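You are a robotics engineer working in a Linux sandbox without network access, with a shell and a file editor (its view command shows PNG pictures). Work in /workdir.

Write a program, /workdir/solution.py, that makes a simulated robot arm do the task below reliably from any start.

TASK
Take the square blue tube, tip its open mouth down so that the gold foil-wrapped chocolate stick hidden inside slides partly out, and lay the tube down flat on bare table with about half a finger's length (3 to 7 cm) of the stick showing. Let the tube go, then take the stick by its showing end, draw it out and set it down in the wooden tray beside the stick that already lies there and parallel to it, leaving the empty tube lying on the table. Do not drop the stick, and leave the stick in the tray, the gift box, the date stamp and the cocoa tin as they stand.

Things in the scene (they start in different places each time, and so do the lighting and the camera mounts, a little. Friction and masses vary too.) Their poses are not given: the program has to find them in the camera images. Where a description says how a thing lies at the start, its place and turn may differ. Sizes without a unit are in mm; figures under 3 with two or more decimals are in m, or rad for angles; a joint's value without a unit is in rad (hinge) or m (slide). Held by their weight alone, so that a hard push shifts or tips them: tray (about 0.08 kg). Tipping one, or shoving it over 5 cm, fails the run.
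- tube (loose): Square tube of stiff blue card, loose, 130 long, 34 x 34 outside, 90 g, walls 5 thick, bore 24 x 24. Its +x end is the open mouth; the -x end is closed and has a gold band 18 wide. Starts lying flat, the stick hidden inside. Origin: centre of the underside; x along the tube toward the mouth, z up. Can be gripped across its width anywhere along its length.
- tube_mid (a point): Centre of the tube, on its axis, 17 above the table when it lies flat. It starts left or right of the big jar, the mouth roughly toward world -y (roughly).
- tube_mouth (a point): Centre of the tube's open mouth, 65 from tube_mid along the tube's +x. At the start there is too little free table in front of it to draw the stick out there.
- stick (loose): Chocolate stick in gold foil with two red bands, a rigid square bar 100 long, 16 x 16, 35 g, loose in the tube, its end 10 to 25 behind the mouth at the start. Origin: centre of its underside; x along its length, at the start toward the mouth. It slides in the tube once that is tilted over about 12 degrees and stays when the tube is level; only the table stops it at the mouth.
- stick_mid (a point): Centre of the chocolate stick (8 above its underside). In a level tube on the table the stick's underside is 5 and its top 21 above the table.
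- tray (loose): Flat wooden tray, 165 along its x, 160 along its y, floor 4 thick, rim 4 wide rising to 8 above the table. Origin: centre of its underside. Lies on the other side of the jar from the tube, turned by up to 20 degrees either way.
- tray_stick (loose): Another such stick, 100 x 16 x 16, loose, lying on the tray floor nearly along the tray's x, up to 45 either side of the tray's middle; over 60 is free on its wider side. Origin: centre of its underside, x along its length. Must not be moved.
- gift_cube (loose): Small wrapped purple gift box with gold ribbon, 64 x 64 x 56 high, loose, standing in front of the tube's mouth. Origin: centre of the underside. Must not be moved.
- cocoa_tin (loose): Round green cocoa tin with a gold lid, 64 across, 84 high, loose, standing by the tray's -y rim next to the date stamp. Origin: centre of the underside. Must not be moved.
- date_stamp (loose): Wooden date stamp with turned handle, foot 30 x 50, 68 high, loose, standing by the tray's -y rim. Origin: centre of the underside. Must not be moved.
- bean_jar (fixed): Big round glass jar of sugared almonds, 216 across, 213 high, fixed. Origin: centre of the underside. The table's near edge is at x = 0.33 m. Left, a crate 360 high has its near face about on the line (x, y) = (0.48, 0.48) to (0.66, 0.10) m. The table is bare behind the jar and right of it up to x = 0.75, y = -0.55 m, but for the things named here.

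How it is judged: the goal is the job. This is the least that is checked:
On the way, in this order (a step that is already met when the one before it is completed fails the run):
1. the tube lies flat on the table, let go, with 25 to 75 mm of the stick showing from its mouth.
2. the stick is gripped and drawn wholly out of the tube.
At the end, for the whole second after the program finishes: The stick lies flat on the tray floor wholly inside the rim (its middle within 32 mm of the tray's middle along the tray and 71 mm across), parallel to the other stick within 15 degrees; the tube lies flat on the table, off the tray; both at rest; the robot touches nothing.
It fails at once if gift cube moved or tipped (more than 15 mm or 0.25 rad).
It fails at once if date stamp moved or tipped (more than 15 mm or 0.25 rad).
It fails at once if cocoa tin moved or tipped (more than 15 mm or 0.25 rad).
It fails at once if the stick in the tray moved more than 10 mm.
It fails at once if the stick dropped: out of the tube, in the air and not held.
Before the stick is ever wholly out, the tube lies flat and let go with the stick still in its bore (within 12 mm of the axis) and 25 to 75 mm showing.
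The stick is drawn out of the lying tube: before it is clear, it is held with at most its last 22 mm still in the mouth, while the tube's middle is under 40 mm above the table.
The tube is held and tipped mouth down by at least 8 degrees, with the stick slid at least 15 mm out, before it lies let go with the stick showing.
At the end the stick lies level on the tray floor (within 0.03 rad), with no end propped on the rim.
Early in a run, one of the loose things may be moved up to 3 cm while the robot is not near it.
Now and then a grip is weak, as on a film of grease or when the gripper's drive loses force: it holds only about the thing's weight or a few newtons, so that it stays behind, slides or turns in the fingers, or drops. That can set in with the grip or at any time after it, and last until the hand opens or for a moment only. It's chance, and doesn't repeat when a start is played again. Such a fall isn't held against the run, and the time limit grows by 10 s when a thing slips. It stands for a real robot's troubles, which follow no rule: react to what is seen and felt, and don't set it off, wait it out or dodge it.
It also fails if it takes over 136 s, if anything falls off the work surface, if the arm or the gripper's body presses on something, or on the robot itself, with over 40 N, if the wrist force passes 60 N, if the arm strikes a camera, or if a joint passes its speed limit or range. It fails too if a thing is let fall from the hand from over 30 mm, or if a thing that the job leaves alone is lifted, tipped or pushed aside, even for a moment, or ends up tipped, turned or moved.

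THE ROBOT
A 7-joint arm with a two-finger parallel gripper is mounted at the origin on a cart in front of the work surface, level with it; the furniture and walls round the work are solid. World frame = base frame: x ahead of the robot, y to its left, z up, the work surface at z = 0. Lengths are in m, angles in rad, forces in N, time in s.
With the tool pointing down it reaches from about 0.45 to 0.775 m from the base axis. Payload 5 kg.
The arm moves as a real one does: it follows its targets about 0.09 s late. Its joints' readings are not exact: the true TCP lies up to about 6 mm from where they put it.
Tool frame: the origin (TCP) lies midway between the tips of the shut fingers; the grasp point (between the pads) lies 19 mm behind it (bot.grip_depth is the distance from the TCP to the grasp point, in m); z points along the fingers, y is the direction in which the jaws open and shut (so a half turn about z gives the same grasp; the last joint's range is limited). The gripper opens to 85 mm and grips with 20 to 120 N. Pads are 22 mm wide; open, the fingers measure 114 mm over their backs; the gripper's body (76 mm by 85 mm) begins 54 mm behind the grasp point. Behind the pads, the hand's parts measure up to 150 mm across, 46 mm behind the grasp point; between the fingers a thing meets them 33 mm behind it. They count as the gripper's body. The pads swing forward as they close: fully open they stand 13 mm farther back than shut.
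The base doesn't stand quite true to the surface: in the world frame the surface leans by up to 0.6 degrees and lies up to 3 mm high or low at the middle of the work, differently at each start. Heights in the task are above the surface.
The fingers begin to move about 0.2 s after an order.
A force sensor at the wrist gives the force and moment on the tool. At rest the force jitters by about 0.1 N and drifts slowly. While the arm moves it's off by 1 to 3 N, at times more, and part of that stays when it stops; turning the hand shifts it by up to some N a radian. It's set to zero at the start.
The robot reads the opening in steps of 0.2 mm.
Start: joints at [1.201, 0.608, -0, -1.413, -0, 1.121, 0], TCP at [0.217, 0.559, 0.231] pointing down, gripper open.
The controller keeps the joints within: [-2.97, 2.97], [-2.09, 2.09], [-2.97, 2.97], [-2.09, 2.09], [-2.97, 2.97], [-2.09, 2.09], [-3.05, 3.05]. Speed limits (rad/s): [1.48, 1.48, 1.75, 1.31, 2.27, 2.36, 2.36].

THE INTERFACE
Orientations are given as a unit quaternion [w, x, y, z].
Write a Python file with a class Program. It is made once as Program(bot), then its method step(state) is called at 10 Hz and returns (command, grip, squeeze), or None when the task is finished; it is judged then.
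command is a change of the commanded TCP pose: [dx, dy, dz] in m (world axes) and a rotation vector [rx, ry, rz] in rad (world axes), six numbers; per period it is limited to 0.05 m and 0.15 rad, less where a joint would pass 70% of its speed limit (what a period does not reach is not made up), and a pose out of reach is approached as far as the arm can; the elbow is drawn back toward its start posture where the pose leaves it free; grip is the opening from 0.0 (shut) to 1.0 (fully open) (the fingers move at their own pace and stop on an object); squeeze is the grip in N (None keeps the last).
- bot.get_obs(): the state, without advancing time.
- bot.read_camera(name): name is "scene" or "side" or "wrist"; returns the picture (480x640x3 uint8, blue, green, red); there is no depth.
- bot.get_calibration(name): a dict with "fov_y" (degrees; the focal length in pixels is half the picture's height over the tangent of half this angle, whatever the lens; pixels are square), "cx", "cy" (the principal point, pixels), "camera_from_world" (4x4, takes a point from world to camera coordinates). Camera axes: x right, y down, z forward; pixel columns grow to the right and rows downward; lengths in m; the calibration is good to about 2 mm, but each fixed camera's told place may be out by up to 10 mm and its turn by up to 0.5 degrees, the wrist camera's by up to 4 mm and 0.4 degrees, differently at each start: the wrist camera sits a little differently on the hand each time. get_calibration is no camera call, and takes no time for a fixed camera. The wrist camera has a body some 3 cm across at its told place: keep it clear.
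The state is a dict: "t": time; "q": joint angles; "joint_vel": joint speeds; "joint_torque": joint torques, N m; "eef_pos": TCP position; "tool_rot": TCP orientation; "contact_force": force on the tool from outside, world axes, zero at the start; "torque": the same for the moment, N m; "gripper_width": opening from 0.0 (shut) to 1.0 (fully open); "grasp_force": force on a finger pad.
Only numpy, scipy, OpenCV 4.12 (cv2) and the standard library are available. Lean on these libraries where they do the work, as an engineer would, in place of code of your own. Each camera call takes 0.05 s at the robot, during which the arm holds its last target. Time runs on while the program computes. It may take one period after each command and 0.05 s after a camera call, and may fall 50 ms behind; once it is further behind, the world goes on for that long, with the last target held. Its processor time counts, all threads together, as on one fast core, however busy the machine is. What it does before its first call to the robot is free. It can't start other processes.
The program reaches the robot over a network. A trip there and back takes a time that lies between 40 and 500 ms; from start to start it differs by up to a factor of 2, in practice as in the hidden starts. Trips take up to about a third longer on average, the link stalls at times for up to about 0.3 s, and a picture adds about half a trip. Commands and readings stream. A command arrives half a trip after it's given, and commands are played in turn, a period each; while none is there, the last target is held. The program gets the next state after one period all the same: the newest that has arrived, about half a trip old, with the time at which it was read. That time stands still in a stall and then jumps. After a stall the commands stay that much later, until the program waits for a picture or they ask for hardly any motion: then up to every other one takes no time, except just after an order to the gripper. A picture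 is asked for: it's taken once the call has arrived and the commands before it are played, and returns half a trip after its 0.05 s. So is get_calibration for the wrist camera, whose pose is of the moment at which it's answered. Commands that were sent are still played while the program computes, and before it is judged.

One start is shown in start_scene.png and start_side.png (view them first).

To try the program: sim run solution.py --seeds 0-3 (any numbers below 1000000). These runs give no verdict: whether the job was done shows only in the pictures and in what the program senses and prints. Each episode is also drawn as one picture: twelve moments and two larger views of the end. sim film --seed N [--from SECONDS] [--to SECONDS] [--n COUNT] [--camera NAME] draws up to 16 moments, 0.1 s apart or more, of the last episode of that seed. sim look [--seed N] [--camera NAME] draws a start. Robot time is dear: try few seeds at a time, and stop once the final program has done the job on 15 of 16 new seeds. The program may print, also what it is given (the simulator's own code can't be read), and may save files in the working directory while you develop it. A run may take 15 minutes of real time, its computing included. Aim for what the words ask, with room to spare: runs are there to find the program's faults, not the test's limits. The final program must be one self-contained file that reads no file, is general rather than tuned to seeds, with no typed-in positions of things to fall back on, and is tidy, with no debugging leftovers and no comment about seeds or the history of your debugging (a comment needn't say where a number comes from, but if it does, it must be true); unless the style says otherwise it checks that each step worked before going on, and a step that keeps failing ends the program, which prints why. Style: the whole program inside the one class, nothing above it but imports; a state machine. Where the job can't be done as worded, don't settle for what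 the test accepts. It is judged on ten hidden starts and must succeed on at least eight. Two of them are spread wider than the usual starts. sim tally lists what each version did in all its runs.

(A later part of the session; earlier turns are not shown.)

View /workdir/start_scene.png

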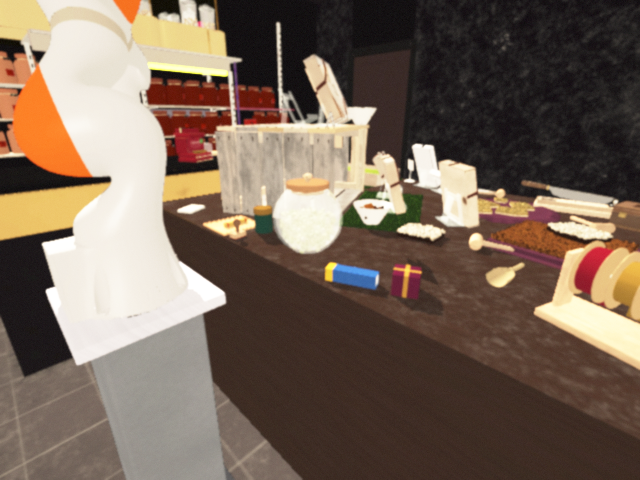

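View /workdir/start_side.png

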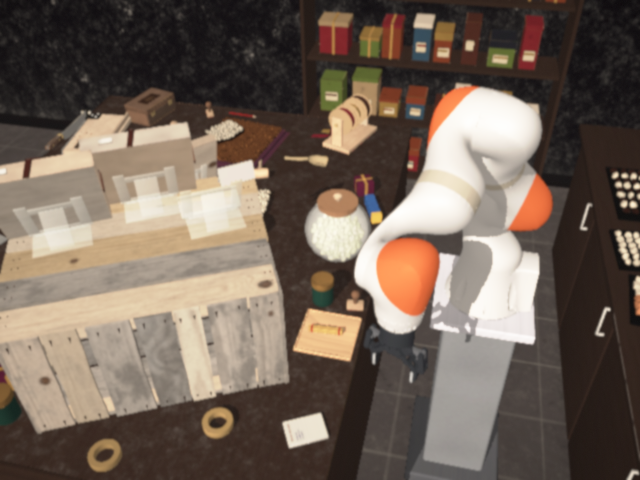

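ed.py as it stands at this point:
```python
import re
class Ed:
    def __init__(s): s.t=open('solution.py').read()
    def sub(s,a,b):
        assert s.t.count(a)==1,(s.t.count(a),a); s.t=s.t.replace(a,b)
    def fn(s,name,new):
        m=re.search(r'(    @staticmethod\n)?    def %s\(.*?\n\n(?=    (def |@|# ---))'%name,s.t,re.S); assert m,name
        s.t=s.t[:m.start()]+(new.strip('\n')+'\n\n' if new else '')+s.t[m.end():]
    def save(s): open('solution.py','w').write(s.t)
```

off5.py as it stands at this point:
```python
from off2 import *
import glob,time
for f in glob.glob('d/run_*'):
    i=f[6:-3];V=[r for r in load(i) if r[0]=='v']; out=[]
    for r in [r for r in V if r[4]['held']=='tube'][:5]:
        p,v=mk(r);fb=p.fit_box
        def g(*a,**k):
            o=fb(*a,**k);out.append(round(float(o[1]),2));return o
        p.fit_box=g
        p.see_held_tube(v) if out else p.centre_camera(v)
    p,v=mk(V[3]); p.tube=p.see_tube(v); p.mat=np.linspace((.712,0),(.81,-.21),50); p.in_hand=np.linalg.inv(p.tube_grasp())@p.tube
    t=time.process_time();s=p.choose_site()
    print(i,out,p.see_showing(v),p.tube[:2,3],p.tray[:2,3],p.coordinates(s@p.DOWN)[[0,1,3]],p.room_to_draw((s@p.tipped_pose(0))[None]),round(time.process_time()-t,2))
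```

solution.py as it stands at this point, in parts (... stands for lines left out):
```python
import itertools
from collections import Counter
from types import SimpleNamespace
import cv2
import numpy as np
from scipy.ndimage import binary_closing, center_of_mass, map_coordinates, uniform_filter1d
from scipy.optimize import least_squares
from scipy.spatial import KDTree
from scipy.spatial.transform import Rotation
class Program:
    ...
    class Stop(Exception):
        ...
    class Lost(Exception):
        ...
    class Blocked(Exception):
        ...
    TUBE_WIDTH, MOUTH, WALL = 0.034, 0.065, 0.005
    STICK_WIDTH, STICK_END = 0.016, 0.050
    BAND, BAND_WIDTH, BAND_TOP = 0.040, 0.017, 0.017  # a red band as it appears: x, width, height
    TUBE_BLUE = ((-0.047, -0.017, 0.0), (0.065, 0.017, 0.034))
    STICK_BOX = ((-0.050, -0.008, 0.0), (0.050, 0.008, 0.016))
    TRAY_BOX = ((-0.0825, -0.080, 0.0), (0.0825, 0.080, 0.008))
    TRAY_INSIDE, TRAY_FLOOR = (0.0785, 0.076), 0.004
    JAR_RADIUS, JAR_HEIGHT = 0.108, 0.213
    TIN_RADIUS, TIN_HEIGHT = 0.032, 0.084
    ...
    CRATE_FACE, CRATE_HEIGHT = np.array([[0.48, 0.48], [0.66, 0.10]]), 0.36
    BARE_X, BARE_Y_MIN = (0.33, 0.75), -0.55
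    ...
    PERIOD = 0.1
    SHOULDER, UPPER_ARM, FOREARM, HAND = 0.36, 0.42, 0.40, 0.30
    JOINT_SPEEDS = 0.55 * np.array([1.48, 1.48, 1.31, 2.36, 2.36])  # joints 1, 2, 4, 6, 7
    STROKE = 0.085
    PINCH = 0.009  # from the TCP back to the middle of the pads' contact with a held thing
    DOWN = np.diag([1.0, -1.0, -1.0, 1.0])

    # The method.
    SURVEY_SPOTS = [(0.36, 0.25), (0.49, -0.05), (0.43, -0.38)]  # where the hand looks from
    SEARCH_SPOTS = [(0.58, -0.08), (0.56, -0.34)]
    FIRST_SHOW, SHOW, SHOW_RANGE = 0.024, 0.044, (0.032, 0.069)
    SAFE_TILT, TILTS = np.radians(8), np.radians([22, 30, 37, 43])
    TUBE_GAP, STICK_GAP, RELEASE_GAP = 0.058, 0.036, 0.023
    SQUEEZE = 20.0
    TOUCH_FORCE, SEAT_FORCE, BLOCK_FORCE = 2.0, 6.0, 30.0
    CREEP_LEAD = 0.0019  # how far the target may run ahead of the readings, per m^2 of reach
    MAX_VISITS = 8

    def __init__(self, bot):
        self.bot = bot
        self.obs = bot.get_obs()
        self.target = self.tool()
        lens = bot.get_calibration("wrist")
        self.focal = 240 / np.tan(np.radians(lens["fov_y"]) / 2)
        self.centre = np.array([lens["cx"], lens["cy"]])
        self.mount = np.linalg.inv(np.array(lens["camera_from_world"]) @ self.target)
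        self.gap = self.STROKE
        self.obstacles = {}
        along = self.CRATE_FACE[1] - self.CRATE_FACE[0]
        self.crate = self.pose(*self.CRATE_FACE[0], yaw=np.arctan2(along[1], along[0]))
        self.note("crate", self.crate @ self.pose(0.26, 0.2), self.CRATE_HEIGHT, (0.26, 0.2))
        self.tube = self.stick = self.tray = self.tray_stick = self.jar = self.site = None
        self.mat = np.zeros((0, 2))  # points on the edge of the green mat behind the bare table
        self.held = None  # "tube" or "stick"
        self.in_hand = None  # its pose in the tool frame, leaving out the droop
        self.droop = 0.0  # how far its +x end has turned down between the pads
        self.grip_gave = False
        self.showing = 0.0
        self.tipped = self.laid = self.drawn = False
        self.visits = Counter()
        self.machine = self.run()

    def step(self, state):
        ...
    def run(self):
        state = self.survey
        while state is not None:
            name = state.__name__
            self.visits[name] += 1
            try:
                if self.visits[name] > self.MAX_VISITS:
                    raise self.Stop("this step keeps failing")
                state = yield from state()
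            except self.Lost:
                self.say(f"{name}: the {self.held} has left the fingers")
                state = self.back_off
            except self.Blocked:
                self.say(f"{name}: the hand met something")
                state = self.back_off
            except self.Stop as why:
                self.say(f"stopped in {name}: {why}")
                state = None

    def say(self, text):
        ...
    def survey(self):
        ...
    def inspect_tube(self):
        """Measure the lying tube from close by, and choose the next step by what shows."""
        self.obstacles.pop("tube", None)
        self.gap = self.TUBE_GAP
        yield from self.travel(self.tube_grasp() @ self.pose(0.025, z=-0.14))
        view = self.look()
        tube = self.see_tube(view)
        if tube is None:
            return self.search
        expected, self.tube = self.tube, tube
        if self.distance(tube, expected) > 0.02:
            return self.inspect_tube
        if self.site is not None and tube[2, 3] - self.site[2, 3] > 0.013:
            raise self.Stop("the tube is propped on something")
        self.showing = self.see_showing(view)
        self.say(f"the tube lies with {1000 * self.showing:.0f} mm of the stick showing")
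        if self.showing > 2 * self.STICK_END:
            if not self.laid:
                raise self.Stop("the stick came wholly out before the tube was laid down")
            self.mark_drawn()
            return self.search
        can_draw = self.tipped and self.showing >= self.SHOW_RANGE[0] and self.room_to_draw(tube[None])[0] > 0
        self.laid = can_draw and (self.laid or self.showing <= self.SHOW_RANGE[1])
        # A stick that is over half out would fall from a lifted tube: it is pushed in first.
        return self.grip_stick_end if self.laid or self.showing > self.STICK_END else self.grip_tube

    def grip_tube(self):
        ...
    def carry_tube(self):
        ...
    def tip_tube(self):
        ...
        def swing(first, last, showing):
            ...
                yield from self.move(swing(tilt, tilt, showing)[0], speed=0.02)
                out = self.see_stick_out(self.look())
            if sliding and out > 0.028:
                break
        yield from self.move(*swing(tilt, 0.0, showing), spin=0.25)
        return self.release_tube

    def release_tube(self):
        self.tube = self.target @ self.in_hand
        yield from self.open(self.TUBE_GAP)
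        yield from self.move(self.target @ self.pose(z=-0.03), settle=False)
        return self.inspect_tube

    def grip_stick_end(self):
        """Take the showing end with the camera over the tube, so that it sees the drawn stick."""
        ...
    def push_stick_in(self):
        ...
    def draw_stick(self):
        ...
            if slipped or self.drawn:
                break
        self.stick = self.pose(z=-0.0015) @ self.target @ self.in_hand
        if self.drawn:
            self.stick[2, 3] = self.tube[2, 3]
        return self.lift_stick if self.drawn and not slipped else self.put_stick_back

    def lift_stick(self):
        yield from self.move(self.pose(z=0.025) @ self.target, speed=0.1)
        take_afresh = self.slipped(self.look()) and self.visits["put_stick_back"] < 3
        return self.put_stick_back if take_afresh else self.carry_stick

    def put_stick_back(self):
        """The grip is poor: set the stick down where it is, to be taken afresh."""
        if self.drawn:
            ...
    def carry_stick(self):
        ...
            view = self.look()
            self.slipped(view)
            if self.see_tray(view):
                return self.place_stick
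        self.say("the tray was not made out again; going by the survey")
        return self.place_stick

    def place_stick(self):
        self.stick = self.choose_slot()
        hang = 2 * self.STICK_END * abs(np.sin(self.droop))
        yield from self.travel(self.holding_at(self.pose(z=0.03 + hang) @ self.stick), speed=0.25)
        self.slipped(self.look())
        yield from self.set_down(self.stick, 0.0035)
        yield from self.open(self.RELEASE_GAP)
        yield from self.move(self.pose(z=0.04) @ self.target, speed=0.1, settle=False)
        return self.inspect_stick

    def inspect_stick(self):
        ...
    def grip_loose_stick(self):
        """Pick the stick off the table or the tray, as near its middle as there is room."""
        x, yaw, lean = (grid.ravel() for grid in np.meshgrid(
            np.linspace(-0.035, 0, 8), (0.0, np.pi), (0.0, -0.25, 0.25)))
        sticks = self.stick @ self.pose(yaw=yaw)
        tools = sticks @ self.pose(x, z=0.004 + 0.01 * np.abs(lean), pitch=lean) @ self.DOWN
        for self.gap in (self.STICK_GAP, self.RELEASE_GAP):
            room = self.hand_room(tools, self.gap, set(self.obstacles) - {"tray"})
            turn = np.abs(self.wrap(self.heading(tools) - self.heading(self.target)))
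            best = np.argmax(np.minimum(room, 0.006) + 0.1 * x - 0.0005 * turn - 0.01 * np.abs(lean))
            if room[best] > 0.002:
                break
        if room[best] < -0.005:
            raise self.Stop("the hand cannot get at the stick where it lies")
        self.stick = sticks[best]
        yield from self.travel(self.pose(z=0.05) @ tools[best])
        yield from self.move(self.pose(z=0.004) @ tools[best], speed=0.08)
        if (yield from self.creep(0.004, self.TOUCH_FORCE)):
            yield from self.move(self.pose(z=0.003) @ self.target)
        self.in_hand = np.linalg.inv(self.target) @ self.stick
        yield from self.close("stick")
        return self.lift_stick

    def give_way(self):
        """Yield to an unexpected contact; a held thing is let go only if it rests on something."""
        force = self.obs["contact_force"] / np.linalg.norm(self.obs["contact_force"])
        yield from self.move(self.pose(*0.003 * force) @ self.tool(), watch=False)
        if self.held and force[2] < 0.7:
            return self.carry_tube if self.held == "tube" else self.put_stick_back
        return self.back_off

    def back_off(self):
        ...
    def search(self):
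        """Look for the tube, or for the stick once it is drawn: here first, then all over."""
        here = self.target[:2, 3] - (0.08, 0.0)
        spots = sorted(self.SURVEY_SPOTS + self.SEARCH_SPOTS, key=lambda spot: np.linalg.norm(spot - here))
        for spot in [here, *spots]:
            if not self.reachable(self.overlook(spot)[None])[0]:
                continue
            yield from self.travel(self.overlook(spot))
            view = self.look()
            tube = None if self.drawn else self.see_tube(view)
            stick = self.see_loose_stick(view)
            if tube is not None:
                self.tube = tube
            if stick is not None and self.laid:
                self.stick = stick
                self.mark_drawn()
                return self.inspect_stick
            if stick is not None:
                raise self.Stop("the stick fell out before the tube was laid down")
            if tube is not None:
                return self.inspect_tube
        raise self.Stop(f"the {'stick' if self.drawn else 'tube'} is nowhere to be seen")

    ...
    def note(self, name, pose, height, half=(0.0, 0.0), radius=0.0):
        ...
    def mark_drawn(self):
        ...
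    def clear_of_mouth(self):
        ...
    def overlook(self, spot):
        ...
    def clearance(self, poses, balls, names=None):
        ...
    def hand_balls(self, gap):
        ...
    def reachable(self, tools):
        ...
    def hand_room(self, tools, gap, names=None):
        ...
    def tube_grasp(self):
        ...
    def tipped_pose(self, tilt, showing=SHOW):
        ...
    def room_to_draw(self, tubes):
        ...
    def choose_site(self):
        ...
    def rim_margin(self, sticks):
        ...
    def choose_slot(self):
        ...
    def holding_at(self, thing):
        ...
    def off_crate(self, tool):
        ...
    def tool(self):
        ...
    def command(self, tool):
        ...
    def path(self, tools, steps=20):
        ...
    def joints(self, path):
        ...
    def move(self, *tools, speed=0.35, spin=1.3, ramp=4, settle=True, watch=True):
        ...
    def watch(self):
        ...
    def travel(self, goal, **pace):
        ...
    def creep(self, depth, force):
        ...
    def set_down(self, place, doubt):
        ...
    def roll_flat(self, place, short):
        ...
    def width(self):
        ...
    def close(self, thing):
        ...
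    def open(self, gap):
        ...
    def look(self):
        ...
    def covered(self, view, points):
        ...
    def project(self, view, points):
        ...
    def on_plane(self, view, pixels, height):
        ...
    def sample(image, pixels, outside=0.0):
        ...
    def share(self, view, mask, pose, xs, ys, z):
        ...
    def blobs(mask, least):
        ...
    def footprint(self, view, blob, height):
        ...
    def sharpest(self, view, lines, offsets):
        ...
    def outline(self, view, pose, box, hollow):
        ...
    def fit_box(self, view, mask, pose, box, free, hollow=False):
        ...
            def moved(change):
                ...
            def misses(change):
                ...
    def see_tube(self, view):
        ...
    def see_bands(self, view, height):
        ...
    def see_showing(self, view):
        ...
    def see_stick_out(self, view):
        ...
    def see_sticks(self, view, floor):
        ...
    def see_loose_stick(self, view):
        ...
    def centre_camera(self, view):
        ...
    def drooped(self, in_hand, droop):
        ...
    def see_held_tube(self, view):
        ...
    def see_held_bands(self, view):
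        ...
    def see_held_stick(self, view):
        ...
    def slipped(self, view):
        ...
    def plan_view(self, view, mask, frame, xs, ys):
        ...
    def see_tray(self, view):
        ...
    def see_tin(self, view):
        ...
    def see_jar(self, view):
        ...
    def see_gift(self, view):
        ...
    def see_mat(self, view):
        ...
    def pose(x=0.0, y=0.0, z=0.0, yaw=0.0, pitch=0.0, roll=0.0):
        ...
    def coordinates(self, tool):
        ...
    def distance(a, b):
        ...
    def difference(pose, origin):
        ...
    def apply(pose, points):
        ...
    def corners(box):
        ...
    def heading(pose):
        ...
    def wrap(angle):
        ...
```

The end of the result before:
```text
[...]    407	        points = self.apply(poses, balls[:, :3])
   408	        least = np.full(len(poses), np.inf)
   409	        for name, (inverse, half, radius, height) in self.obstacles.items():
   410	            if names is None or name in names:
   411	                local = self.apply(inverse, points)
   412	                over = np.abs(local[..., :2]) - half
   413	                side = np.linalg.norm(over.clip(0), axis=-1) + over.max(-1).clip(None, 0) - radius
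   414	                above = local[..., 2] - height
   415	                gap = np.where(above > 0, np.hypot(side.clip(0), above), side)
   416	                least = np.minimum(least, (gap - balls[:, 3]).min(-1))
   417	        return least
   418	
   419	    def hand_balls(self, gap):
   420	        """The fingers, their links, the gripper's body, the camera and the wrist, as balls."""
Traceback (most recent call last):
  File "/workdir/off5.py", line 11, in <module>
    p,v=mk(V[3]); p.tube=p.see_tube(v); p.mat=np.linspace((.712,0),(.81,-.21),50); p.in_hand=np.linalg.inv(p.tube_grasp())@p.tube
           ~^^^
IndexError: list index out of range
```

```bash
cd /workdir; rm d/run_450670.pk; python3 - <<'E'
from ed import Ed
e=Ed()
e.sub('''met something")
                state = self.back_off''','''met something")
                state = self.give_way''')
e.sub('''        if self.held and force[2] < 0.7:
            return self.carry_tube if self.held == "tube" else self.put_stick_back
        return self.back_off
''','''        if not self.held or (force[2] > 0.7 and self.target[2, 3] < 0.04):
            return self.back_off
        if self.held == "tube":
            return self.carry_tube
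        return self.carry_stick if self.drawn else self.put_stick_back
''')
e.sub("only if it rests on something","only if it rests on the table or tray")
e.sub('''        if self.showing > 2 * self.STICK_END:
            if not self.laid:
                raise self.Stop("the stick came wholly out before the tube was laid down")
            self.mark_drawn()
            return self.search
        can_draw = self.tipped and self.showing >= self.SHOW_RANGE[0] and self.room_to_draw(tube[None])[0] > 0
''','''        if self.laid and not 0 < self.showing < 2 * self.STICK_END:  # it left the fingers once it was out
            self.mark_drawn()
            return self.search
        if self.showing >= 2 * self.STICK_END:
            raise self.Stop("the stick came wholly out before the tube was laid down")
        has_room = self.room_to_draw(tube[None])[0] > -0.005
        can_draw = self.tipped and has_room and self.showing >= self.SHOW_RANGE[0]
''')
e.sub('''        for self.gap in (self.STICK_GAP, self.RELEASE_GAP):
            room = self.hand_room(tools, self.gap, set(self.obstacles) - {"tray"})
            turn = np.abs(self.wrap(self.heading(tools) - self.heading(self.target)))
''','''        turn = np.abs(self.wrap(self.heading(tools) - self.heading(self.target)))
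        for gap in (self.STICK_GAP, self.RELEASE_GAP):
            room = self.hand_room(tools, gap, set(self.obstacles) - {"tray"})
''')
e.sub("        self.stick = sticks[best]\n","        self.stick, self.gap = sticks[best], gap\n")
e.sub("        here = self.target[:2, 3]","        self.gap = self.TUBE_GAP\n        here = self.target[:2, 3]")
e.sub('''    FIRST_SHOW, SHOW, SHOW_RANGE = 0.024, 0.044, (0.032, 0.069)
    SAFE_TILT, TILTS = np.radians(8), np.radians([22, 30, 37, 43])
    TUBE_GAP, STICK_GAP, RELEASE_GAP = 0.058, 0.036, 0.023
''','''    FIRST_SHOW, SHOW = 0.024, 0.044  # stick let out by its first slide, and in all
    SHOW_RANGE = (0.032, 0.069)
    SAFE_TILT, TILTS = np.radians(8), np.radians([22, 30, 37, 43])  # no sliding yet; tried in turn
    TUBE_GAP, STICK_GAP, RELEASE_GAP = 0.058, 0.036, 0.023  # openings of the fingers
''')
e.sub("self.tipped = self.laid = self.drawn = False","self.tipped = self.laid = self.drawn = False  # the stages of the job that are done")
e.sub("    def release_tube(self):\n",'    def release_tube(self):\n        """Let the lying tube go and rise clear of it."""\n')
e.sub("    def lift_stick(self):\n",'    def lift_stick(self):\n        """Lift the stick a little and see that it has come along."""\n')
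e.sub("    def place_stick(self):\n",'    def place_stick(self):\n        """Set the stick down beside the other one and let it go."""\n')
e.save()
from scipy.spatial import KDTree
import numpy as np
print(KDTree(np.zeros((0,2))).query(np.zeros((2,3,2)))[0], KDTree(np.zeros((3,2))).query(np.zeros((0,9,2)))[0].min(1))
E
python3 off5.py | cut -c1-62; awk 'length>120' solution.py; sed -n '428,$p' solution.py
```

```text
[[inf inf inf]
 [inf inf inf]] []
445265 [0.96, 0.96, 0.96, 0.93, 0.91] 0.0 [ 0.5203 -0.2664] [0
436475 [0.98, 0.96, 0.98, 0.98, 0.98] 0.0 [0.4905 0.2436] [ 0.
460809 [0.79, 0.8, 0.74, 0.74, 0.78] 0.0 [0.4957 0.2015] [ 0.5
453168 [0.94, 0.89, 0.96, 0.98, 0.96] 0.0 [ 0.4851 -0.2975] [0
462628 [0.96, 0.96, 0.96, 0.96, 0.96] 0.0 [ 0.443 -0.366] [0.4
450602 [0.96, 0.98, 0.98, 0.96, 0.98] 0.0 [ 0.5203 -0.2679] [0
451275 [0.8, 0.82, 0.82, 0.82, 0.82] 0.0 [0.4118 0.2363] [ 0.5
448162 [0.96, 0.96, 0.96, 0.96, 0.96] 0.0 [ 0.4083 -0.2805] [0
459308 [0.81, 0.81, 0.81, 0.81, 0.81] 0.0 [ 0.5743 -0.334 ] [0
457263 [0.96, 0.98, 0.98, 0.98, 0.98] 0.0 [ 0.5223 -0.3205] [0
456250 [0.96, 0.96, 0.96, 0.96, 0.94] 0.0 [0.4644 0.3073] [ 0.
460060 [0.79, 0.76, 0.78, 0.74, 0.78] 0.0 [ 0.5183 -0.3045] [0
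458387 [0.8, 0.8, 0.82, 0.8, 0.8] 0.0 [0.4228 0.2541] [ 0.5735
456314 [0.96, 0.98, 0.98, 1.0, 1.0] 0.0 [0.4722 0.3078] [ 0.49
452648 [0.82, 0.8, 0.8, 0.8, 0.8] 0.0 [ 0.4578 -0.4655] [0.437
444439 [0.77, 0.77, 0.77, 0.77, 0.77] 0.0 [ 0.5322 -0.3585] [0
445810 [0.8, 0.8, 0.8, 0.8, 0.96] 0.0 [ 0.5052 -0.4191] [0.430
451306 [0.96, 0.98, 0.98, 0.98, 0.98] 0.0 [ 0.4782 -0.3931] [0
448377 [0.96, 0.98, 0.98, 0.98, 0.98] 0.0 [0.4174 0.3124] [ 0.
452702 [0.73, 0.8, 0.8, 0.76, 0.69] 0.0 [ 0.5609 -0.3238] [0.4
464765 [0.8, 0.82, 0.82, 0.81, 0.82] 0.0 [0.4046 0.2484] [ 0.5
449437 [0.96, 0.8, 0.96, 0.96, 0.96] 0.0 [0.508  0.2336] [ 0.4
        """The fingers, their links, the gripper's body, the camera and the wrist, as balls."""
        balls = [(0, 0, -0.115, 0.05), (0, 0, -0.22, 0.06), (0, 0, -self.HAND, 0.08),
                 (*self.mount[:3, 3], 0.025)]
        for side, x in itertools.product((-1, 1), (-0.006, 0.006)):
            balls += [(x, side * (gap / 2 + 0.004), -0.004, 0.005),
                      (x, side * (gap / 2 + 0.007), -0.016, 0.008),
                      (x, side * (gap / 2 + 0.021), -0.054, 0.012),
                      (x, side * (gap / 4 + 0.038), -0.073, 0.012),
                      (x, side * 0.055, -0.092, 0.012)]
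        return np.array(balls)

    def reachable(self, tools):
        wrist = tools[:, :3, 3] - self.HAND * tools[:, :3, 2]
        span = np.linalg.norm(wrist - (0, 0, self.SHOULDER), axis=1)
        twist = self.wrap(self.heading(tools) - np.arctan2(wrist[:, 1], wrist[:, 0]))
        return (span > 0.43) & (span < 0.785) & (np.abs(twist) < 2.8)

    def hand_room(self, tools, gap, names=None):
        """The hand's clearance at each pose; very negative where the arm cannot get there."""
        return np.where(self.reachable(tools), self.clearance(tools, self.hand_balls(gap), names), -1.0)

    def tube_grasp(self):
        """A grip just ahead of the balance point, leaning only as far as the crate or jar demands."""
        leans = np.array(list(itertools.product(np.radians([0, 5, 10, 15, 20, 25, -10, -20]),
                                                np.radians([0, -2, 2, -4, 4]))))
        tools = (self.tube @ self.pose(0.010 + 0.3 * self.showing, z=0.020, pitch=leans[:, 0], roll=leans[:, 1])
                 @ self.DOWN @ self.pose(z=0.012))
        room = self.hand_room(tools, self.TUBE_GAP, ("crate", "jar", "gift", "tin"))
        best = np.argmax(np.minimum(room, 0.015) - np.abs(leans) @ (0.03, 0.2))
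        if room[best] < -0.02:
            raise self.Stop("the hand cannot get at the tube where it lies")
        return tools[best]

    def tipped_pose(self, tilt, showing=SHOW):
        """The tube, relative to lying flat, tilted so that a stick showing this much meets the table.

        At small tilts the mouth's low edge stays just off the table.
        """
        lift = max(showing * np.sin(tilt) - self.WALL * np.cos(tilt), 0.008 * tilt)
        back = showing * (1 - np.cos(tilt)) - self.WALL * np.sin(tilt) - (showing - self.FIRST_SHOW)
        return self.pose(self.MOUTH + back, z=lift, pitch=tilt) @ self.pose(-self.MOUTH)

    def room_to_draw(self, tubes):
        """Free space round each tube pose, the stick's way out and the hand that draws it."""
        lane = np.array([(x, 0, 0, 0.02) for x in np.linspace(-0.055, 0.175, 8)])
        room = self.clearance(tubes, lane)
        for x in (0.085, 0.165):
            hand = tubes @ self.pose(x, yaw=np.pi) @ self.DOWN
            room = np.minimum(room, self.hand_room(hand, self.STICK_GAP))
        return room

    def choose_site(self):
        """The roomiest pose for the tube on the bare table; among roomy ones, the nearest."""
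        x, y, yaw = (grid.ravel() for grid in np.meshgrid(
            np.arange(0.39, 0.73, 0.015), np.arange(-0.48, 0.0, 0.02), np.radians(np.arange(0, 360, 10))))
        sites = self.pose(x, y, yaw=yaw)
        lanes = self.apply(sites, np.linspace((-0.085, 0, 0), (0.165, 0, 0), 9))[..., :2]
        (near, right), (far, _) = lanes.min(1).T, lanes.max(1).T
        edges = 0.6 * (near - self.BARE_X[0] - 0.045)
        bare = (edges > 0) & (far < self.BARE_X[1] - 0.02) & (right > self.BARE_Y_MIN + 0.02)
        sites, lanes = sites[bare], lanes[bare]
        room = np.minimum(edges[bare], self.room_to_draw(sites @ self.tipped_pose(0.0)))
        sites, lanes, room = sites[room > 0], lanes[room > 0], room[room > 0]
        room = np.minimum(room, KDTree(self.mat).query(lanes)[0].min(1) - 0.02)
        for tilt in (0.0, self.TILTS[2]):
            hand = self.holding_at(sites @ self.tipped_pose(tilt))
            room = np.minimum(room, self.hand_room(hand, self.TUBE_GAP))
        if not np.any(room > 0.003):
            raise self.Stop("there is no room on the table to draw the stick")
        way = np.linalg.norm(sites[:, :2, 3] - self.tube[:2, 3], axis=1)
        turn = np.abs(self.wrap(self.heading(sites) - self.heading(self.tube)))
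        score = np.minimum(room, 0.04) + np.minimum(room, 0.02) - 0.03 * way - 0.003 * turn
        return sites[np.argmax(score - (room <= 0.003))]

    def rim_margin(self, sticks):
        """How far each stick pose is inside the tray's rim."""
        corners = self.apply(np.linalg.inv(self.tray) @ sticks, self.corners(self.STICK_BOX))
        return (self.TRAY_INSIDE - np.abs(corners[..., :2])).min((-1, -2))

    def choose_slot(self):
        """A pose beside the tray's stick that leaves the most room for the stick and the hand."""
        spacing = np.arange(0.034, 0.054, 0.002)
        x, y, yaw = (grid.ravel() for grid in np.meshgrid(
            np.arange(-0.028, 0.03, 0.004), np.r_[spacing, -spacing], (0.0, np.pi)))
        slots = self.tray_stick @ self.pose(x, y, yaw=yaw)
        tools = self.holding_at(slots)
        low = self.hand_room(tools, self.RELEASE_GAP, ("tray_stick", "left_rim", "right_rim"))
        tall = self.hand_room(tools, self.RELEASE_GAP, ("tin", "stamp", "crate", "jar"))
        rooms = np.array([low, 0.7 * tall, 0.7 * self.rim_margin(slots)])
        cost = np.exp(-rooms.clip(-0.05) / 0.004).sum(0)
        cost += 2 * np.abs(x) + 2 * np.abs(y) + 0.03 * np.abs(self.heading(tools))
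        best = np.argmin(cost)
        if rooms[:, best].min() < -0.004:
            raise self.Stop("there is no room for the hand in the tray")
        return slots[best]

    def holding_at(self, thing):
        """The tool pose that brings the held thing to this pose."""
        return thing @ np.linalg.inv(self.in_hand)

    def off_crate(self, tool):
        """The pose, moved away from the crate's face if the hand could not turn freely there."""
        excess = max(self.apply(np.linalg.inv(self.crate), tool[None, :3, 3])[0, 1] + 0.12, 0.0)
        return self.pose(*(-excess * self.crate[:3, 1])) @ tool

    # ------------------------------------------------------------------ motion

    def tool(self):
        tool = self.pose(*self.obs["eef_pos"])
        tool[:3, :3] = Rotation.from_quat(self.obs["tool_rot"], scalar_first=True).as_matrix()
        return tool

    def command(self, tool):
        change = self.difference(tool, self.target)
        self.target = tool
        return change

    def path(self, tools, steps=20):
        """Coordinates along the straight legs between tool poses."""
        knots = [self.coordinates(tool) for tool in tools]
        return np.vstack([np.linspace(a, b, steps) for a, b in zip(knots, knots[1:])])

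    def joints(self, path):
        """Rough angles of joints 1, 2, 4, 6 and 7 along a path, for pacing it."""
        fingers = -self.pose(*path.T)[:, :3, 2]
        wrist = path[:, :3] - self.HAND * fingers - (0, 0, self.SHOULDER)
        span = np.linalg.norm(wrist, axis=1)
        upper, fore = self.UPPER_ARM, self.FOREARM
        base = np.arctan2(wrist[:, 1], wrist[:, 0])
        elbow = np.arccos(np.clip((span**2 - upper**2 - fore**2) / (2 * upper * fore), -1, 1))
        shoulder = np.arccos(wrist[:, 2] / span) - np.arcsin(fore * np.sin(elbow) / span)
        outward = np.arcsin(fingers[:, 0] * np.cos(base) + fingers[:, 1] * np.sin(base))
        return np.c_[base, shoulder, elbow, shoulder + elbow + outward, base - path[:, 3]]

    def move(self, *tools, speed=0.35, spin=1.3, ramp=4, settle=True, watch=True):
        """Move smoothly through the poses, watching grip and force, and wait for the arm to arrive."""
        for _ in range(3):
            path = self.path([self.target, *tools])
            legs = np.diff(path, axis=0)
            needs = np.c_[np.linalg.norm(legs[:, :3], axis=1) / speed,
                          np.linalg.norm(legs[:, 3:], axis=1) / spin,
                          np.abs(np.diff(self.joints(path), axis=0)) / self.JOINT_SPEEDS]
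            clock = np.r_[0, np.cumsum(needs.max(1) + 1e-9)]
            ticks = np.linspace(0, clock[-1], int(np.ceil(clock[-1] / self.PERIOD)) + 1)
            timed = np.column_stack([np.interp(ticks, clock, column) for column in path.T])
            timed = np.pad(timed, ((0, ramp - 1), (0, 0)), mode="edge")
            timed = uniform_filter1d(timed, ramp, axis=0, mode="nearest", origin=(ramp - 1) // 2)
            for tool in self.pose(*timed[1:].T) @ self.DOWN:
                yield self.command(tool)
                if watch:
                    self.watch()
            if not settle:
                return
            for _ in range(20):
                error = self.difference(self.target, self.tool())
                if np.linalg.norm(error[:3]) < 0.0006 and np.linalg.norm(error[3:]) < 0.004:
                    return
                yield np.zeros(6)
                if watch:
                    self.watch()
            if np.linalg.norm(error[:3]) < 0.002 and np.linalg.norm(error[3:]) < 0.01:
                self.target = self.tool()
                return
            self.target, tools = self.tool(), tools[-1:]
        raise self.Stop("the arm does not get to its target")

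    def watch(self):
        if self.held and self.width() < self.STICK_WIDTH / 2:
            raise self.Lost
        if np.linalg.norm(self.obs["contact_force"]) > self.BLOCK_FORCE:
            raise self.Blocked

    def travel(self, goal, **pace):
        """Go up, across and down to the goal, no higher than the things on the way demand."""
        balls = self.hand_balls(self.gap)
        if self.held:
            load = self.apply(self.in_hand, np.array([(x, 0, 0.01) for x in (-0.05, 0, 0.05)]))
            hanging = (0, 0, 0.05, 0.02)  # where it would reach if it turned in the fingers
            balls = np.vstack([balls, np.c_[load, np.full(3, 0.03)], hanging])
        stops = [self.target, goal]
        start, end = self.coordinates(self.target), self.coordinates(goal)
        # Sides are changed between jar and crate: nothing hangs over the lid or the table's edge there.
        gates = [self.jar[:2, 3] + (0.135, aside) for aside in (-0.04, 0.09)]
        for x, y in gates if start[1] < end[1] else gates[::-1]:
            if (start[1] - y) * (end[1] - y) < 0 and abs(end[1] - start[1]) > 0.15:
                passing = start + (end - start) * (y - start[1]) / (end[1] - start[1])
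                stops.insert(-1, self.off_crate(self.pose(max(x, passing[0]), *passing[1:]) @ self.DOWN))
        loose = set(self.obstacles) - {"crate", "jar"}
        for height in np.arange(0.07, 0.30, 0.02):
            route = [self.pose(z=max(height - stop[2, 3], 0)) @ stop for stop in stops]
            way = self.pose(*self.path(route).T) @ self.DOWN
            if self.clearance(way, balls, loose).min() > 0.03 and self.clearance(way, balls, {"jar"}).min() > 0.012:
                break
        yield from self.move(*route, goal, **pace)

    def creep(self, depth, force):
        """Go down slowly, by depth at most, until the force rises this much; returns whether it did.

        The readings come late, so the force is bounded by keeping the target just ahead of them,
        and least ahead near the base, where the arm is stiffest.
        """
        bottom = self.target[2, 3] - depth
        lead = self.CREEP_LEAD * np.sum(self.target[:2, 3]**2)
        readings = [self.obs["contact_force"][2]]
        for _ in range(400):
            push, height = self.obs["contact_force"][2], self.obs["eef_pos"][2]
            free = np.median(readings[-25:])
            if push - free > force:
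                yield self.command(self.pose(z=height - self.target[2, 3]) @ self.target)
                return True
            if push - free < self.TOUCH_FORCE:
                readings.append(push)
            if height < bottom + 0.0003:
                break
            lower = max(self.target[2, 3] - 0.0003, height - lead, bottom)
            yield self.command(self.pose(z=min(lower - self.target[2, 3], 0)) @ self.target)
            self.watch()
        return False

    def set_down(self, place, doubt):
        """Rest the held thing flat at this pose, whose height is known to within the doubt."""
        if abs(self.droop) > 0.15:
            yield from self.roll_flat(place, doubt + 0.006)
            self.slipped(self.look())
        elif self.target[2, 3] - self.holding_at(place)[2, 3] < 0.003:
            return  # it has slid through the fingers and lies there already
        yield from self.move(self.pose(z=doubt) @ self.holding_at(place), speed=0.06)
        for depth in (2 * doubt, 0.005, 0.005):
            # In a weak grip the surface is not felt, but the thing is seen to be pushed up.
            if (yield from self.creep(depth, self.SEAT_FORCE)) or self.slipped(self.look()):
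                return
        raise self.Stop(f"no surface was felt under the {self.held}")

    def roll_flat(self, place, short):
        """Land a thing that has turned in the fingers on its low end, and swing it nearly flat."""
        goal = self.holding_at(place)
        end = place @ self.pose(np.sign(self.droop) * (self.MOUTH if self.held == "tube" else self.STICK_END))
        pinch = goal @ self.pose(z=-self.PINCH)
        arc = []
        for part in np.linspace(1, 0, 10):
            swung = end @ self.pose(pitch=part * self.droop) @ np.linalg.inv(end) @ pinch
            arc.append(self.pose(*(swung - pinch)[:3, 3] + (0, 0, short * (1 - 0.8 * part))) @ goal)
< truncated lines 267-455 >
...elf.STICK_WIDTH, 0.0
        for band in self.see_bands(view, self.tube[2, 3] + top):
            band = np.linalg.inv(self.tube) @ band
            x, y = band[:2, 3]
            if abs(y) > 0.02 or abs(band[1, 0]) > 0.5 or not 0.003 < x - self.MOUTH < 0.1:
                continue
            within, beyond = (self.share(view, view.yellow | view.red, self.tube, np.linspace(*span, 20), [y], top)
                              for span in ((self.MOUTH + 0.002, x), (x + 0.018, x + 0.03)))
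            if within > 0.75:
                showing = max(showing, x - self.MOUTH + self.STICK_END + (self.BAND if beyond > 0.7 else -self.BAND))
        return showing

    def see_stick_out(self, view):
        """How far the stick reaches out of the held tube's mouth, as far as the picture goes."""
        lengths = np.arange(0.005, 0.05, 0.001)
        foil, tube = binary_closing(view.yellow | view.red, iterations=2), self.target @ self.in_hand
        there = [self.share(view, foil, tube, [self.MOUTH + length], (-0.002, 0.002), 0.021) > 0.4
                 for length in lengths]
        return lengths[np.cumprod(there) > 0].max(initial=0.0)

    def see_sticks(self, view, floor):
        """Poses of the sticks lying at about this height: red bands in line, with foil between them."""
        pairs, eye = [], view.camera[:3, 3]
        bands = self.see_bands(view, floor + self.STICK_WIDTH)
        for i, j in itertools.combinations(range(len(bands)), 2):
            a, b = bands[i][:3, 3], bands[j][:3, 3]
            scale = 2 * self.BAND / np.linalg.norm(b - a)
            middle = eye + scale * ((a + b) / 2 - eye) - (0, 0, self.STICK_WIDTH)
            stick = self.pose(*middle, np.arctan2(b[1] - a[1], b[0] - a[0]))
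            askew = np.mean([abs(bands[k][:3, 1] @ stick[:3, 0]) for k in (i, j)])
            foil = self.share(view, view.yellow, stick, np.linspace(-0.03, 0.03, 9), [0], self.STICK_WIDTH)
            if abs(scale - 1) < 0.07 and askew < 0.35 and foil > 0.8:
                # A band's side face shows too, which draws its middle toward the camera.
                _, aside, up = (np.linalg.inv(stick) @ view.camera)[:3, 3]
                stick = stick @ self.pose(y=-self.STICK_WIDTH / 2 * aside / up)
                pairs.append((askew + 3 * abs(scale - 1), {i, j}, stick))
        sticks, used = [], set()
        for _, pair, stick in sorted(pairs, key=lambda entry: entry[0]):
            if not pair & used:
                used |= pair
                sticks.append(stick)
        return sticks

    def see_loose_stick(self, view):
        """The pose of a stick other than the tray's own, lying on the table or the tray, or None."""
        self.see_tray(view)
        for stick in self.see_sticks(view, self.tray[2, 3] + self.TRAY_FLOOR):
            if self.distance(stick, self.tray_stick) > 0.012:
                return stick
        return None

    def centre_camera(self, view):
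        """The tube just gripped lies midway between the pads: correct the camera's mount by it."""
        seen, agreement = self.fit_box(view, view.blue, self.target @ self.in_hand, self.TUBE_BLUE,
                                       ("x", "y", "z", "yaw"), hollow=True)
        if agreement > 0.45 and self.distance(seen, self.tube) < 0.035:
            x, y, z = (np.linalg.inv(self.target) @ seen)[:3, 3]
            self.mount[1, 3] -= y
            self.in_hand[:3, 3] = x, 0.0, z
        lean = np.arcsin(self.in_hand[2, 0])
        self.in_hand[:3, :3] = (self.DOWN @ self.pose(pitch=lean))[:3, :3]

    def drooped(self, in_hand, droop):
        """A pose in the tool frame, turned between the pads."""
        return self.pose(z=-self.PINCH, pitch=-droop) @ self.pose(z=self.PINCH) @ in_hand

    def see_held_tube(self, view):
        """The held tube's pose in the hand and its droop, or None."""
        for guess in (self.droop, -0.25, 0.25, -0.5, -0.75):
            seen, agreement = self.fit_box(view, view.blue, self.target @ self.drooped(self.in_hand, guess),
                                           self.TUBE_BLUE, ("x", "y", "z", "pitch"), hollow=True)
            seen = np.linalg.inv(self.target) @ seen
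            x, y, z = (np.linalg.inv(seen) @ self.pose(z=-self.PINCH))[:3, 3]
            between_pads = abs(x) < self.MOUTH and abs(y) < 0.004 and 0 < z < self.TUBE_WIDTH + 0.012
            if agreement > 0.55 and between_pads:
                droop = -self.difference(seen, self.in_hand)[4]
                return self.drooped(seen, -droop), droop
        return None

    def see_held_bands(self, view):
        """Each red band's top left edge in the tool frame, were it on the held stick, and its width."""
        eye, bands = self.mount[:3, 3], []
        for blob in self.blobs(view.red, 40):
            left, _, width, _ = cv2.boundingRect(blob)
            ends = blob[np.abs(blob[:, 0] - left - min(10, width // 2)) < 4, 1]
            row, columns = (ends.min() + ends.max()) / 2, left + np.arange(-3, 6, 0.5)
            line = np.c_[columns, np.full(len(columns), row)]
            pixel = np.array([self.sharpest(view, line, columns), row])
            ray = self.mount[:3, :3] @ np.r_[(pixel - self.centre) / self.focal, 1.0]
            depth = (-self.BAND_WIDTH / 2 - eye[1]) / min(ray[1], -1e-6)
            if 0.08 < depth < 0.25:
                bands.append((eye + depth * ray, width * depth / self.focal))
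        return bands

    def see_held_stick(self, view):
        """The held stick's pose in the hand and its droop, or None; marks what it hides in the view."""
        eye, bands = self.mount[:3, 3], self.see_held_bands(view)
        far = next((at for at, width in bands
                    if (at[0] > 0 or at[2] > 0.02) and 0.009 < width < 0.022), None)
        if far is None:
            return None
        near = next((at for at, _ in bands
                     if at[0] < 0 and abs(np.linalg.norm(far - at) - 2 * self.BAND) < 0.008), None)
        if near is not None:  # the bands' known spacing fixes the scale
            scale = 2 * self.BAND / np.linalg.norm(far - near)
            along, _, up = (far - near) @ self.in_hand[:3, :3]
            far, droop = eye + scale * (far - eye), -np.arctan2(up, along)
        else:  # take it that the stick has only turned and slid lengthwise
            along, _, up = (far + (0, 0, self.PINCH)) @ self.in_hand[:3, :3]
            rise = self.BAND_TOP - (np.linalg.inv(self.in_hand) @ self.pose(z=-self.PINCH))[2, 3]
            droop = np.arcsin(np.clip(rise / np.hypot(along, up), -1, 1)) - np.arctan2(up, along)
        seen = self.drooped(self.in_hand, droop)
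        seen[:3:2, 3] += (far - (seen @ self.pose(self.BAND, z=self.BAND_TOP))[:3, 3])[::2]
        grown = np.array(self.STICK_BOX) + [[-0.003], [0.003]]
        view.hidden |= self.covered(view, self.apply(self.target @ seen, self.corners(grown)))
        return self.drooped(seen, -droop), droop

    def slipped(self, view):
        """Measure how the held thing sits in the hand; returns whether the grip has given."""
        is_tube = self.held == "tube"
        seen = self.see_held_tube(view) if is_tube else self.see_held_stick(view)
        if seen is None:
            self.say(f"the {self.held} is not where the hand should hold it")
            self.grip_gave = True
            return True
        in_hand, droop = seen
        slide, _, sink = np.abs((in_hand - self.in_hand)[:3, 3])
        turn = abs(droop - self.droop)
        most_slide, most_turn = (0.004, 0.08) if is_tube else (0.012, 0.14)
        gave = (slide > most_slide or sink > 0.0045 or turn > most_turn
                or self.obs["grasp_force"] < 0.4 * self.SQUEEZE)
        if gave or not is_tube:
            self.in_hand, self.droop = in_hand, droop
        if gave:
            self.grip_gave = True
            self.say(f"the grip on the {self.held} gave: slid {1000 * np.hypot(slide, sink):.0f} mm, "
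                     f"turned {np.degrees(turn):.0f} degrees, {self.obs['grasp_force']:.0f} N")
        return gave

    def plan_view(self, view, mask, frame, xs, ys):
        """The mask resampled on a grid in the frame's x-y plane, and that grid."""
        grid = np.stack(np.meshgrid(xs, ys, [0.0], indexing="ij"), -1)[:, :, 0]
        return self.sample(mask & ~view.hidden, self.project(view, self.apply(frame, grid))), grid

    def see_tray(self, view):
        """Note the tray, the stick in it and the things by its rim; returns whether they were seen."""
        cell = 0.004
        plan, grid = self.plan_view(view, view.yellow, self.pose(z=0.006),
                                    np.arange(0.25, 0.75, cell), np.arange(-0.65, 0.55, cell))
        x, y = np.mgrid[-32:33, -32:33] * cell
        matches = []
        for yaw in np.radians(np.arange(-40, 41, 5)):
            out = np.maximum(np.abs(x * np.cos(yaw) + y * np.sin(yaw)) - self.TRAY_BOX[1][0],
                             np.abs(y * np.cos(yaw) - x * np.sin(yaw)) - self.TRAY_BOX[1][1])
            score = cv2.filter2D(plan, -1, (2.0 * (out < 0) - (out < 0.012)) / np.sum(out < 0))
            matches.append((score.max(), *grid.reshape(-1, 3)[score.argmax()], yaw))
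        score, *guess = max(matches)
        if score < (0.55 if self.held else 0.8):
            return False
        tray, agreement = self.fit_box(view, view.yellow, self.pose(*guess), self.TRAY_BOX, ("x", "y", "z", "yaw"))
        sticks = [stick for stick in self.see_sticks(view, tray[2, 3] + self.TRAY_FLOOR)
                  if np.linalg.norm(stick[:2, 3] - tray[:2, 3]) < 0.075]
        if self.tray is not None:
            expected = tray @ np.linalg.inv(self.tray) @ self.tray_stick
            sticks.sort(key=lambda stick: self.distance(stick, expected))
        if agreement < 0.5 or abs(tray[2, 3]) > 0.025 or not sticks:
            return False
        tray[2, 3] = (tray[2, 3] + sticks[0][2, 3] - self.TRAY_FLOOR) / 2
        sticks[0][2, 3] = tray[2, 3] + self.TRAY_FLOOR
        self.tray = tray
        self.tray_stick = sticks[0] @ self.pose(yaw=np.pi * (sticks[0][0, 0] < 0))
        self.note("tray", tray, 0.008, self.TRAY_BOX[1][:2])
        self.note("left_rim", tray @ self.pose(y=0.078), 0.008, (0.0825, 0.002))
        self.note("right_rim", tray @ self.pose(y=-0.078), 0.008, (0.0825, 0.002))
        self.note("tray_stick", sticks[0], self.STICK_WIDTH, self.STICK_BOX[1][:2])
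        # The stamp is not sought: the whole strip where it may stand is kept clear.
        self.note("stamp", tray @ self.pose(y=-0.125), 0.068, (0.0825, 0.035))
        self.see_tin(view)
        return True

    def see_tin(self, view):
        """Note the tin by its gold lid, beside the tray."""
        cell = 0.002
        lid = view.gold & ~self.covered(view, self.apply(self.tray, self.corners(self.TRAY_BOX)))
        plan, grid = self.plan_view(view, lid, self.tray @ self.pose(z=self.TIN_HEIGHT),
                                    np.arange(-0.15, 0.15, cell), np.arange(-0.22, -0.05, cell))
        out = np.hypot(*np.mgrid[-20:21, -20:21]) * cell - self.TIN_RADIUS
        score = cv2.filter2D(plan, -1, (2.0 * (out < 0) - (out < 0.006)) / np.sum(out < 0))
        if score.max() > 0.75:
            tin = self.tray @ self.pose(*grid.reshape(-1, 3)[score.argmax()])
            self.note("tin", tin, self.TIN_HEIGHT, radius=self.TIN_RADIUS)
        elif "tin" not in self.obstacles:
            self.note("tin", self.tray @ self.pose(y=-0.12), self.TIN_HEIGHT, (0.06, 0.0), self.TIN_RADIUS)

    def see_jar(self, view):
        """Note the jar by the pale ring that its belly shows round the lid, seen from above."""
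        cell = 0.004
        span = np.arange(-0.3, 0.3, cell)
        below = self.pose(*view.camera[:2, 3], 0.1)
        plan, grid = self.plan_view(view, view.pale, below, span, span)
        out = np.hypot(*np.mgrid[-32:33, -32:33]) * cell - self.JAR_RADIUS
        ring, around = np.abs(out + 0.005) < 0.006, np.abs(out - 0.012) < 0.006
        score = cv2.filter2D(plan, -1, ring / ring.sum() - around / around.sum())
        score[np.linalg.norm(grid, axis=-1) > 0.17] = 0
        if score.max() > 0.45:
            self.jar = self.pose(*below[:2, 3] + grid.reshape(-1, 3)[score.argmax(), :2])
            self.note("jar", self.jar, self.JAR_HEIGHT, radius=self.JAR_RADIUS)

    def see_gift(self, view):
        """Note the gift box by its purple paper, the ribbon closed over."""
        paper = cv2.morphologyEx(view.purple.astype(np.uint8), cv2.MORPH_CLOSE, np.ones((21, 21)))
        for blob in self.blobs(paper, 1500):
            middle, radius = cv2.minEnclosingCircle(self.on_plane(view, blob, 0.04)[:, :2].astype(np.float32))
            cut_off = blob.min() == 0 or blob[:, 0].max() == view.image.shape[1] - 1
            if 0.03 < radius < 0.07 and middle[0] < self.BARE_X[1] and not (cut_off and "gift" in self.obstacles):
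                self.note("gift", self.pose(*middle), 0.056, radius=0.047)
                return

    def see_mat(self, view):
        for blob in self.blobs(view.green, 300):
            self.mat = np.vstack([self.mat, self.on_plane(view, blob[::4], 0.0)[:, :2]])

    # ---------------------------------------------------------------- geometry

    @staticmethod
    def pose(x=0.0, y=0.0, z=0.0, yaw=0.0, pitch=0.0, roll=0.0):
        """A pose, or a stack of poses if any argument is an array. Positive pitch dips the x axis."""
        values = np.stack(np.broadcast_arrays(x, y, z, yaw, pitch, roll), -1).astype(float)
        pose = np.zeros(values.shape[:-1] + (4, 4))
        pose[..., :3, :3] = Rotation.from_euler("ZYX", values[..., 3:]).as_matrix()
        pose[..., :3, 3] = values[..., :3]
        pose[..., 3, 3] = 1.0
        return pose

    def coordinates(self, tool):
        """x, y, z, yaw, pitch and roll of a tool pose, the yaw on the turn that the last joint allows."""
        yaw, pitch, roll = Rotation.from_matrix((tool @ self.DOWN)[:3, :3]).as_euler("ZYX")
        bearing = np.arctan2(tool[1, 3], tool[0, 3])
        return np.r_[tool[:3, 3], bearing + self.wrap(yaw - bearing), pitch, roll]

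    @staticmethod
    def distance(a, b):
        """The distance between two poses, in plan."""
        return np.linalg.norm(a[:2, 3] - b[:2, 3])

    @staticmethod
    def difference(pose, origin):
        """The shift and rotation vector, in the parent's axes, that take origin to pose."""
        turn = Rotation.from_matrix(pose[:3, :3] @ origin[:3, :3].T)
        return np.r_[pose[:3, 3] - origin[:3, 3], turn.as_rotvec()]

    @staticmethod
    def apply(pose, points):
        return points @ np.swapaxes(pose[..., :3, :3], -1, -2) + pose[..., None, :3, 3]

    @staticmethod
    def corners(box):
        return np.array(list(itertools.product(*zip(*box))))

    @staticmethod
    def heading(pose):
        return np.arctan2(pose[..., 1, 0], pose[..., 0, 0])

    @staticmethod
    def wrap(angle):
        return (angle + np.pi) % (2 * np.pi) - np.pi
```

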